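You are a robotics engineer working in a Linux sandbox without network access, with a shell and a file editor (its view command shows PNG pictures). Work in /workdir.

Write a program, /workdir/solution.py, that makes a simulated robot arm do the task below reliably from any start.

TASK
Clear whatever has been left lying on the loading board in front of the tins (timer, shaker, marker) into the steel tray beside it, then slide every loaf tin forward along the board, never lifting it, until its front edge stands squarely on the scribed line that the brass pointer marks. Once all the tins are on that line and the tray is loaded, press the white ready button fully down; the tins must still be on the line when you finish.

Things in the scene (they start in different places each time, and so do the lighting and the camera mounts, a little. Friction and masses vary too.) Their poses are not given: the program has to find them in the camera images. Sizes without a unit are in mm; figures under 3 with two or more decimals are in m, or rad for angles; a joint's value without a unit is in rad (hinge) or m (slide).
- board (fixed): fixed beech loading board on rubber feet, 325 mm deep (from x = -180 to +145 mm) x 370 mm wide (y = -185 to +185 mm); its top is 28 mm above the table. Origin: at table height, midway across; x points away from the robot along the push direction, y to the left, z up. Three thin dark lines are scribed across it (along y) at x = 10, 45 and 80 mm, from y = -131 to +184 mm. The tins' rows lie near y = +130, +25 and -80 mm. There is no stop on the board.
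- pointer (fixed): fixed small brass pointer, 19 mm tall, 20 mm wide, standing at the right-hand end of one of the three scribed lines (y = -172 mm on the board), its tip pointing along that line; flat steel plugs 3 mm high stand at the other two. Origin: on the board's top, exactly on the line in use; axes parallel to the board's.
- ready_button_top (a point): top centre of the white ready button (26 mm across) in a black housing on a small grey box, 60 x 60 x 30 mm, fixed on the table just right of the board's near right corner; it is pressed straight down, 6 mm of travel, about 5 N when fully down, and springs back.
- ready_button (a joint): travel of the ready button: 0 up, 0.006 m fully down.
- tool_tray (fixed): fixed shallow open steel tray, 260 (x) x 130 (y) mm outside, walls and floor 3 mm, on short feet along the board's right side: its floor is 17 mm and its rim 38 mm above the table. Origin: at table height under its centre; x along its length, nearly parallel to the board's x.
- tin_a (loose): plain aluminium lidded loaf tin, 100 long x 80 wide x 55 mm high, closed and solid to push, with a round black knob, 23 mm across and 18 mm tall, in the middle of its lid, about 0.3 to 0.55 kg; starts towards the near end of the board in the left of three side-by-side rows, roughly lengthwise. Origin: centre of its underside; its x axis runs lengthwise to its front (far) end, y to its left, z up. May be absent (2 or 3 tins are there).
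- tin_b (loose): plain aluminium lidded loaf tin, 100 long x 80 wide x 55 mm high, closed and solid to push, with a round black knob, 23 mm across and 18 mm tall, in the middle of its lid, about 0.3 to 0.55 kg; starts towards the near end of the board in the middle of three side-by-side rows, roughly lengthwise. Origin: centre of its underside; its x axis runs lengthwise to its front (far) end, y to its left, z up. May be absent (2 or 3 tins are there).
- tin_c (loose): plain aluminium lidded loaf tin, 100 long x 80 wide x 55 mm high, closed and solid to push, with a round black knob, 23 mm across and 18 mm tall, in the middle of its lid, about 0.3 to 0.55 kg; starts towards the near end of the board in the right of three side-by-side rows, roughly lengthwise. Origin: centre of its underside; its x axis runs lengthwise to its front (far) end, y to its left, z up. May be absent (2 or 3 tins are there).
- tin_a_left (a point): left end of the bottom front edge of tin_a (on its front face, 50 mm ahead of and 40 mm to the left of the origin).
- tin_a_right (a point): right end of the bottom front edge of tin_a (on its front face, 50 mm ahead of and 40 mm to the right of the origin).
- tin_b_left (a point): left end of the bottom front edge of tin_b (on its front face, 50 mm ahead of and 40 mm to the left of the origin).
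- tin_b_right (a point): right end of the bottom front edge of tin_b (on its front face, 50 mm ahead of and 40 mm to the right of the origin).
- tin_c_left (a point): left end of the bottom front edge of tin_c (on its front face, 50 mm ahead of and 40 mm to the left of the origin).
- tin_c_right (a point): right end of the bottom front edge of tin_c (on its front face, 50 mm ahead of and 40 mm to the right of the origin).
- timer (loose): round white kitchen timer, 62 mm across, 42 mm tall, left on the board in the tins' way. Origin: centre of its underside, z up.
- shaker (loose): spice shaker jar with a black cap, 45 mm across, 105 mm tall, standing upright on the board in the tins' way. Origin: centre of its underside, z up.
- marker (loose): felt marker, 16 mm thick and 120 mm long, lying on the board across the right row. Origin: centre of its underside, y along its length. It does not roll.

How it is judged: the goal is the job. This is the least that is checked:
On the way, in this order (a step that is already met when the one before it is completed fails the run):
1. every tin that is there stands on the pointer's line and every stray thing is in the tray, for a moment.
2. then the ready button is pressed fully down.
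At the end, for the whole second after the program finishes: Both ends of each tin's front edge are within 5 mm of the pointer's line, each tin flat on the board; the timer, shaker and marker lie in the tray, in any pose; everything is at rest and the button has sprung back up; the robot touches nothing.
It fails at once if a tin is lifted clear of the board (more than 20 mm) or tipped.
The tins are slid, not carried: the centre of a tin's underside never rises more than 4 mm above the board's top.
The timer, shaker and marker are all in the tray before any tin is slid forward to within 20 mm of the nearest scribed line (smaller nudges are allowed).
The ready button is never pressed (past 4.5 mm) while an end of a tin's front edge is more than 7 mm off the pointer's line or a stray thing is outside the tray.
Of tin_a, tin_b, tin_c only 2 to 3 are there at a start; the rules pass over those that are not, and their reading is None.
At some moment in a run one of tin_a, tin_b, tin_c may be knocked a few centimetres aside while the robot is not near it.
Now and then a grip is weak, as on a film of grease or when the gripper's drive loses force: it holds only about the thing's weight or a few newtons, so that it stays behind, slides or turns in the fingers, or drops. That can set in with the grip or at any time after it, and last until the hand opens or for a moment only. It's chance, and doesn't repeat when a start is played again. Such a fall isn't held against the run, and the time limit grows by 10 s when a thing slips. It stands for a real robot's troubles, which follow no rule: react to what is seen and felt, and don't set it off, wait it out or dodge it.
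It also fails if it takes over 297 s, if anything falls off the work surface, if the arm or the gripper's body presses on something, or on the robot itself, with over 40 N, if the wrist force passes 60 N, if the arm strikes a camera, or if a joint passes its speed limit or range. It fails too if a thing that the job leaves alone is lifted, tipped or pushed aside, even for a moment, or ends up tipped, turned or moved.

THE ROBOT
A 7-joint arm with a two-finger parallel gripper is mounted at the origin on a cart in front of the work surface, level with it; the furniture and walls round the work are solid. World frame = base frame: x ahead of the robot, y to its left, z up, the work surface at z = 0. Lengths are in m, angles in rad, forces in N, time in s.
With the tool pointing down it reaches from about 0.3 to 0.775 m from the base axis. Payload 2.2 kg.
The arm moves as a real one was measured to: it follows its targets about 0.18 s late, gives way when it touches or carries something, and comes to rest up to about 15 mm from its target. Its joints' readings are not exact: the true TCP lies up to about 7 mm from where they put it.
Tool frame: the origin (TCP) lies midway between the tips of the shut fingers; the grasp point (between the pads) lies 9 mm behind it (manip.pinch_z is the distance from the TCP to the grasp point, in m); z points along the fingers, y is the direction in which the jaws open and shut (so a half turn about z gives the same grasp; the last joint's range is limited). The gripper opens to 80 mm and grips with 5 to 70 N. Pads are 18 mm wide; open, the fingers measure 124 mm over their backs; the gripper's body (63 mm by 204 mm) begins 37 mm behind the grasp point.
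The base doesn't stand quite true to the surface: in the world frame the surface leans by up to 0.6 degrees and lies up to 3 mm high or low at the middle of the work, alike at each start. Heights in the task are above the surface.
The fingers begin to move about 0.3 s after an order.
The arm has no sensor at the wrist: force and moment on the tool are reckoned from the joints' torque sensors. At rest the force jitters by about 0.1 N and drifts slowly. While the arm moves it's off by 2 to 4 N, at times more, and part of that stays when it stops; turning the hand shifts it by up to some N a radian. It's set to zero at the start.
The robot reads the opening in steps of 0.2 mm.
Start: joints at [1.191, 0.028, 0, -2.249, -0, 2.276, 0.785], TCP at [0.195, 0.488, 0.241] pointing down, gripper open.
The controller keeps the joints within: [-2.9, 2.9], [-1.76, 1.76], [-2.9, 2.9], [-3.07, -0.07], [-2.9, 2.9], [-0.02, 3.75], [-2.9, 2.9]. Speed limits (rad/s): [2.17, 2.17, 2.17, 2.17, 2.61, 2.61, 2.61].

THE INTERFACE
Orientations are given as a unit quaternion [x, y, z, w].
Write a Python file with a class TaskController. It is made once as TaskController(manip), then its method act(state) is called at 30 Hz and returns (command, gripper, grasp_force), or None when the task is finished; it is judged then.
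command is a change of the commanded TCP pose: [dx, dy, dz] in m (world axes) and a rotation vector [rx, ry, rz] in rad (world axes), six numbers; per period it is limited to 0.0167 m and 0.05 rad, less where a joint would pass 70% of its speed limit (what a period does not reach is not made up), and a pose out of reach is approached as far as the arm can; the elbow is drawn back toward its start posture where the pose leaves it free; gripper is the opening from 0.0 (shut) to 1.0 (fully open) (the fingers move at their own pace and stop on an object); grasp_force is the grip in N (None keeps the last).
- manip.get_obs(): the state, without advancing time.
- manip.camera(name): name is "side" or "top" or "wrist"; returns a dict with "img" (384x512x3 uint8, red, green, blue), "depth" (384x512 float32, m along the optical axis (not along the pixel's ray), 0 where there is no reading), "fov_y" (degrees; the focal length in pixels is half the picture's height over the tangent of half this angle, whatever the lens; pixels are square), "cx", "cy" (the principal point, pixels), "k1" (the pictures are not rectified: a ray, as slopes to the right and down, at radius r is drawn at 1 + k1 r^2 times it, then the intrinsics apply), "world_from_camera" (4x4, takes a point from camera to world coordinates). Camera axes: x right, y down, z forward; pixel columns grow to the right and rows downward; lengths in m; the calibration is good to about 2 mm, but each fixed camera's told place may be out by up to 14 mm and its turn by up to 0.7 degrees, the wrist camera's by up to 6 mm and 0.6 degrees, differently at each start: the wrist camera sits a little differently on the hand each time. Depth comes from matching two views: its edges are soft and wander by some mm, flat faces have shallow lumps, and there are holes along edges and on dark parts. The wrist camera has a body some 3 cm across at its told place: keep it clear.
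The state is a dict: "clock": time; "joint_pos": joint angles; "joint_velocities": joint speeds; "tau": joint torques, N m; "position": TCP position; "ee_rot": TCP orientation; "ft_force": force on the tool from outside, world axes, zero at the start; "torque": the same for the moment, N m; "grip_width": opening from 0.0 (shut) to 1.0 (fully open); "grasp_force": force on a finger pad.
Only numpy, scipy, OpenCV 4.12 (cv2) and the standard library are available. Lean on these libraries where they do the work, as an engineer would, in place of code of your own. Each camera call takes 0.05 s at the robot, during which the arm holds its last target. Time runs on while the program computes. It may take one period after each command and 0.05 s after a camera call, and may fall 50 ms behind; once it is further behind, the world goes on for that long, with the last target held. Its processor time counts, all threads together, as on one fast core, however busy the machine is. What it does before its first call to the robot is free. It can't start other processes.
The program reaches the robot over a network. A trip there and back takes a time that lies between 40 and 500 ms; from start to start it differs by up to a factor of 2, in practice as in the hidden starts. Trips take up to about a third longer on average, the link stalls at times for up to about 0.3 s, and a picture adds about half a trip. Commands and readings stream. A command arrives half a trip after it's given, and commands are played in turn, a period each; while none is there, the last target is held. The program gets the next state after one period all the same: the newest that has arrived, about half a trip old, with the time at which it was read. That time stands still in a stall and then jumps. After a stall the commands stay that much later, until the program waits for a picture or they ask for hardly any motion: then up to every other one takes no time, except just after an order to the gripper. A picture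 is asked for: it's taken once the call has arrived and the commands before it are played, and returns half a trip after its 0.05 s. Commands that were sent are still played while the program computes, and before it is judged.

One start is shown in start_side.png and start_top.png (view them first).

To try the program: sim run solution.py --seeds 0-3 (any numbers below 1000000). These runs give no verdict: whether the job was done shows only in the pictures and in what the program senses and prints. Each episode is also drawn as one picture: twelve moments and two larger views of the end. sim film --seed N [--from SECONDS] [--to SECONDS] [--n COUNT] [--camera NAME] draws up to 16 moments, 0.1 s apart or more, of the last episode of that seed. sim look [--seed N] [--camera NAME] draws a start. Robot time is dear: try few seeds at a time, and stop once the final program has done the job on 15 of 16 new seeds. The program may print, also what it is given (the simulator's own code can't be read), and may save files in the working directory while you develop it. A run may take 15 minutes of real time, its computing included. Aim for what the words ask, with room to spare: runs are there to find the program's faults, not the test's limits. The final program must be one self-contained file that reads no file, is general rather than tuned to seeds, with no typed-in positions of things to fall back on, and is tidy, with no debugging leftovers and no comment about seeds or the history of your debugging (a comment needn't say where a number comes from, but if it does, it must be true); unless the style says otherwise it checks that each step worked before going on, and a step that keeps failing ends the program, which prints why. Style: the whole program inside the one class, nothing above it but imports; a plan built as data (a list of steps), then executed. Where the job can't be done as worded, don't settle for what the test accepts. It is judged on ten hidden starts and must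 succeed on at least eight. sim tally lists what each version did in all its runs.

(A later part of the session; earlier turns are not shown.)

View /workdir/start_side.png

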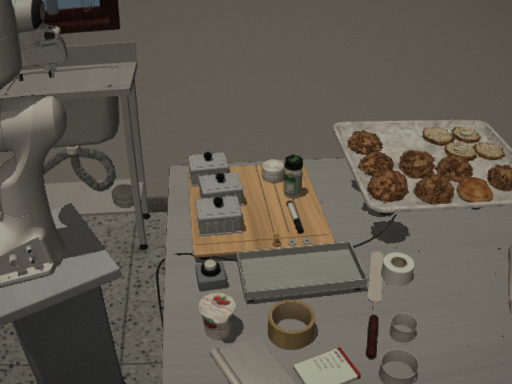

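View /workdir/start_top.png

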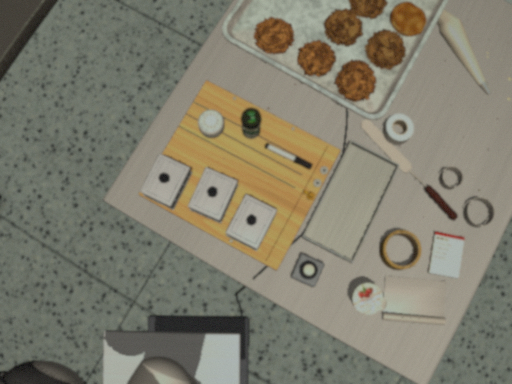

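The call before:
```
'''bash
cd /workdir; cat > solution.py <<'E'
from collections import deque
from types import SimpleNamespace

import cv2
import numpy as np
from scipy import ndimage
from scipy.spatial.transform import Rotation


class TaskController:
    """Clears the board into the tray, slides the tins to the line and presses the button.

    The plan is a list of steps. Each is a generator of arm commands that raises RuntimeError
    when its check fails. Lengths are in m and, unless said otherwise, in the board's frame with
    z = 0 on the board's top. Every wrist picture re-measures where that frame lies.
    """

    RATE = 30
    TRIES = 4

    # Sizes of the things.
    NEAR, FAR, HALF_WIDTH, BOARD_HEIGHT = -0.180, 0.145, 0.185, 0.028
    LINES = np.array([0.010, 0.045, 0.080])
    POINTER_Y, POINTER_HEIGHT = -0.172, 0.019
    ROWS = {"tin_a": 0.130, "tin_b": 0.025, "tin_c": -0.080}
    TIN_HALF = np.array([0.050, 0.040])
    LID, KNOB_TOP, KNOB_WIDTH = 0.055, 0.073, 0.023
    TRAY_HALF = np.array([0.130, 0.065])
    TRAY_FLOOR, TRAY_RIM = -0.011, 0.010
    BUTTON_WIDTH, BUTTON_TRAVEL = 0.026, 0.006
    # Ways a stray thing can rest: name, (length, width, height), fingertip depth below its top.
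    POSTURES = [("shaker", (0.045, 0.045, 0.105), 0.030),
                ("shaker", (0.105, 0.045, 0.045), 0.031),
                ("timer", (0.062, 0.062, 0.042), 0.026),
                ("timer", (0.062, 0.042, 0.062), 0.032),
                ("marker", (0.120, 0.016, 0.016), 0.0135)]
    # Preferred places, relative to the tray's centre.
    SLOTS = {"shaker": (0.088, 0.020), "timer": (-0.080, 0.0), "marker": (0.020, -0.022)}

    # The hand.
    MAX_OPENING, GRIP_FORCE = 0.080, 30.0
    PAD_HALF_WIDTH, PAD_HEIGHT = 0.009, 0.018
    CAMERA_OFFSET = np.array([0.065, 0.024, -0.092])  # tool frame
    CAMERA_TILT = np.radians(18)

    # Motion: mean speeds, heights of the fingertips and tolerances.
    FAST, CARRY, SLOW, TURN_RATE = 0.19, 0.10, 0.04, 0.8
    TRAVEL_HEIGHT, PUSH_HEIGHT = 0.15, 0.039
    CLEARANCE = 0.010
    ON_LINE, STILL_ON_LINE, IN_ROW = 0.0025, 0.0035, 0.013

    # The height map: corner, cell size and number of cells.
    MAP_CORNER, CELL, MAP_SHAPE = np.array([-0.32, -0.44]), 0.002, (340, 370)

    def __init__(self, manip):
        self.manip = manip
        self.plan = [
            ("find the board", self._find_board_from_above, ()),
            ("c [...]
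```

```text
seed 0: ran (118.93 s, 0.99 s of it while the program computed)
  peaks (forces smoothed over 0.04 s; joint_speed as a share of its limit): {'wrist_N': 6.26, 'joint_speed': 0.62}
  printed:
      1.4 shift(tool) [ 4.2 -1.8  1.2]
      7.1 look 4 dF [-0.6  0.7  0. ] [ 0.  -0.  -0.2] tins [[-114.0, 135.7, 2.9], [-102.8, -79.3, 0.6]]
      9.7 look 5 dF [-1.5  0.   0.2] [ 0.54 -0.13  0.44] tins []
      9.7 strays [('shaker', [89.0, 130.0], np.float32(105.7), 16, 15), ('timer', [63.0, 22.0], np.float32(42.9), 0, 6), ('marker', [-5.0, -202.0], np.float32(5.2), -2, 4)]
    Line at 45 mm; tin_a, tin_c, shaker, timer, marker found.
      12.5 look 6 dF [4.9 7.5 1.4] [ 0.34 -0.6  -0.04] tins []
      12.5 strays [('shaker', [96.0, 125.0], np.float32(105.7), 0, 3), ('timer', [64.0, 24.0], np.float32(42.8), 45, 5), ('marker', [100.0, -55.0], np.float32(14.8), 77, 21)]
      12.5 grasp [ 96. 125.  76.] 0 77 gap 29
      12.5 slot [ 146. -240.   65.] -2 69 gap 15
      12.5 route [[96.0, 125.0, 99.0], [0.0, 125.0, 99.0], [0.0, -240.0, 99.0], [146.0, -240.0, 99.0]] 0.2
      15.6 settle 1.6 [-0.7 -1.1  1.4]
      17.8 settle 0.4 [ 0.3  0.2 -0.2]
      19.5 settle 0.4 [ 0.   0.  -0.1]
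    20 s: clear the shaker, try 1: the shaker slipped in the grip
      23.4 look 7 dF [-3.6 -8.3 -1.5] [-0.96  0.76 -0.44] tins [[-114.6, 135.0, 2.0], [-102.8, -80.0, 0.3]]
      23.4 strays [('shaker', [92.0, 133.0], np.float32(105.7), 0, 20), ('timer', [64.0, 23.0], np.float32(42.8), -45, 7), ('marker', [96.0, -81.0], np.float32(14.5), 77, 4)]
      26.2 look 8 dF [-0.1 -0.  -0.1] [-0.03 -0.01 -0.  ] tins []
      26.2 strays [('marker', [95.0, -77.0], np.float32(14.9), 77, 3)]
      29.2 look 9 dF [5.  7.7 1.3] [ 0.38 -0.62  0.01] tins []
      29.2 strays [('shaker', [96.0, 125.0], np.float32(105.8), -45, 4), ('timer', [64.0, 23.0], np.float32(42.7), 45, 5), ('marker', [100.0, -55.0], np.float32(14.8), 79, 20)]
      29.2 grasp [ 96. 125.  76.] 0 77 gap 29
      29.2 slot [ 146. -240.   65.] -2 69 gap 14
      29.2 route [[96.0, 125.0, 99.0], [0.0, 125.0, 99.0], [0.0, -240.0, 99.0], [146.0, -240.0, 99.0]] 0.24
      31.5 settle 0.6 [-0.5 -1.5  1.1]
      34.4 settle 1.1 [0.8 0.9 1.6]
      36.5 sag 0.5 w 43.9 gf 30.0
      40.6 settle 1.5 [-1.5 -1.1  6.9]
    41 s: clear the shaker, try 2: the shaker slipped in the grip
      44.5 look 11 dF [-3.6 -8.6 -1.3] [-0.94  0.8  -0.33] tins [[-172.5, 107.3, 4.6], [-103.2, -79.8, 0.7]]
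      44.5 strays [('shaker', [15.0, 124.0], np.float32(105.8), -90, 7), ('timer', [64.0, 22.0], np.float32(42.7), -90, 6), ('marker', [95.0, -83.0], np.float32(14.5), 80, 4)]
      47.2 look 12 dF [0.  0.  0.1] [ 0.02  0.02 -0.05] tins []
      47.2 strays [('marker', [95.0, -76.0], np.float32(14.9), 78, 3)]
      49.9 look 13 dF [5.3 5.5 2.1] [ 0.49 -0.59  0.11] tins []
      49.9 strays [('shaker', [16.0, 131.0], np.float32(105.9), 0, 3), ('timer', [64.0, 27.0], np.float32(43.0), 0, 4)]
      49.9 grasp [ 16. 131.  76.] 0 77 gap 37
      49.9 slot [ 146. -240.   65.] -2 69 gap 16
      49.9 route [[16.0, 131.0, 99.0], [0.0, 131.0, 99.0], [0.0, -240.0, 99.0], [146.0, -240.0, 99.0]] 0.14
      52.9 settle 1.4 [-0.8 -1.6  0.8]
      55.0 settle 0.4 [0.3 0.8 0.4]
      57.0 sag 0.6 w 43.9 gf 30.0
      63.9 settle 1.1 [-2.2 -0.2 -1.6]
      64.2 sag 0.6 w 43.9 gf 30.0
      65.8 settle 0.4 [-1.2  0.5  0.5]
      68.9 look 16 dF [ 0.2 -0.   0.1] [ 0.05 -0.05  0.02] tins []
      68.9 strays [('shaker', [143.0, -240.0], np.float32(94.9), 45, 4), ('marker', [93.0, -84.0], np.float32(15.0), 78, 7)]
      71.2 look 17 dF [2.9 6.6 1.4] [ 0.29 -0.41  0.22] tins []
      71.2 strays [('timer', [64.0, 23.0], np.float32(42.9), 0, 4), ('marker', [95.0, -80.0], np.float32(15.2), 78, 2)]
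      71.2 grasp [64. 23. 17.] 0 80 gap 22
      71.2 slot [  14. -255.    6.] -2 80 gap 10
      71.2 route [[64.0, 23.0, 50.0], [14.0, -255.0, 50.0]] 0.24
      75.4 settle 1.9 [1.7 0.3 1. ]
      78.4 settle 1.5 [-1.8 -0.3 -0.7]
      80.5 sag -0.2 w 59.4 gf 30.0
      84.6 settle 1.0 [-1.5  2.1  1.4]
      85.0 sag -0.3 w 59.4 gf 30.0
      87.9 settle 1.7 [-2.7  0.8  0.3]
      91.4 look 20 dF [-0.1  0.  -0.1] [-0.02  0.01  0.03] tins []
      91.4 strays [('shaker', [143.0, -241.0], np.float32(94.8), 45, 5), ('timer', [16.0, -259.0], np.float32(32.0), -45, 5), ('marker', [92.0, -84.0], np.float32(14.9), 78, 7)]
      93.3 look 21 dF [1.9 8.9 0.6] [ 0.12 -0.32  0.15] tins []
      93.3 strays [('timer', [14.0, -248.0], np.float32(31.6), 11, 22), ('marker', [95.0, -83.0], np.float32(14.6), 79, 2)]
      93.3 grasp [ 95. -83.   1.] 79 48 gap 43
    93 s: clear the marker, try 1: no room in the tray for the marker
      96.6 look 22 dF [-0.6 -9.8 -0.7] [-0.76  0.52 -0.52] tins [[-173.6, 106.7, 4.8], [-102.6, -79.9, 0.7]]
      96.6 strays [('marker', [95.0, -82.0], np.float32(14.4), 78, 4)]
      99.3 look 23 dF [-0.2  0.   0. ] [-0.01  0.03 -0.02] tins []
      99.3 strays [('shaker', [141.0, -241.0], np.float32(94.9), 45, 4), ('timer', [16.0, -259.0], np.float32(32.0), -45, 5), ('marker', [95.0, -77.0], np.float32(14.7), 77, 3)]
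      101.3 look 24 dF [2.  8.8 0.6] [ 0.12 -0.33  0.18] tins []
      101.3 strays [('timer', [11.0, -249.0], np.float32(31.7), 18, 21), ('marker', [95.0, -83.0], np.float32(14.6), 79, 3)]
      101.3 grasp [ 95. -83.   1.] 79 48 gap 43
    101 s: clear the marker, try 2: no room in the tray for the marker
      104.4 look 25 dF [-0.6 -9.7 -0.8] [-0.76  0.49 -0.55] tins [[-173.2, 107.1, 4.2], [-103.2, -79.8, 0.9]]
      104.4 strays [('shaker', [220.0, -169.0], np.float32(101.6), -90, 20), ('marker', [11.0, -202.0], np.float32(5.4), 0, 5)]
      107.0 look 26 dF [-0. -0.  0.] [0.   0.01 0.01] tins []
      107.0 strays [('shaker', [141.0, -240.0], np.float32(94.9), 0, 5), ('timer', [17.0, -258.0], np.float32(32.0), 45, 5), ('marker', [95.0, -75.0], np.float32(14.7), 78, 3)]
      109.0 look 27 dF [2.1 8.8 0.6] [ 0.12 -0.33  0.18] tins []
      109.0 strays [('marker', [94.0, -83.0], np.float32(14.7), 79, 2)]
      109.0 grasp [ 94. -83.   1.] 79 48 gap 41
    109 s: clear the marker, try 3: no room in the tray for the marker
      112.1 look 28 dF [-0.6 -9.8 -0.8] [-0.76  0.5  -0.56] tins [[-173.1, 106.7, 5.1], [-103.3, -79.4, 1.2]]
      112.1 strays [('shaker', [225.0, -173.0], np.float32(104.5), 86, 22), ('marker', [95.0, -81.0], np.float32(14.5), 80, 3)]
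      114.7 look 29 dF [ 0.   0.  -0.1] [-0.05 -0.01  0.01] tins []
      114.7 strays [('shaker', [142.0, -241.0], np.float32(94.8), 45, 4), ('timer', [17.0, -259.0], np.float32(31.8), 45, 4), ('marker', [95.0, -78.0], np.float32(14.8), 77, 2)]
      116.6 look 30 dF [2.1 8.8 0.7] [ 0.16 -0.32  0.14] tins []
      116.6 strays [('timer', [15.0, -250.0], np.float32(31.6), 13, 18), ('marker', [95.0, -83.0], np.float32(14.7), 79, 2)]
      116.6 grasp [ 95. -83.   1.] 79 48 gap 42
    117 s: clear the marker, try 4: no room in the tray for the marker
    Stopped: could not clear the marker in 4 tries.
    dump 26900
seed 0 drawn, picture: /workdir/pics/film_9_0.png
1 run
```

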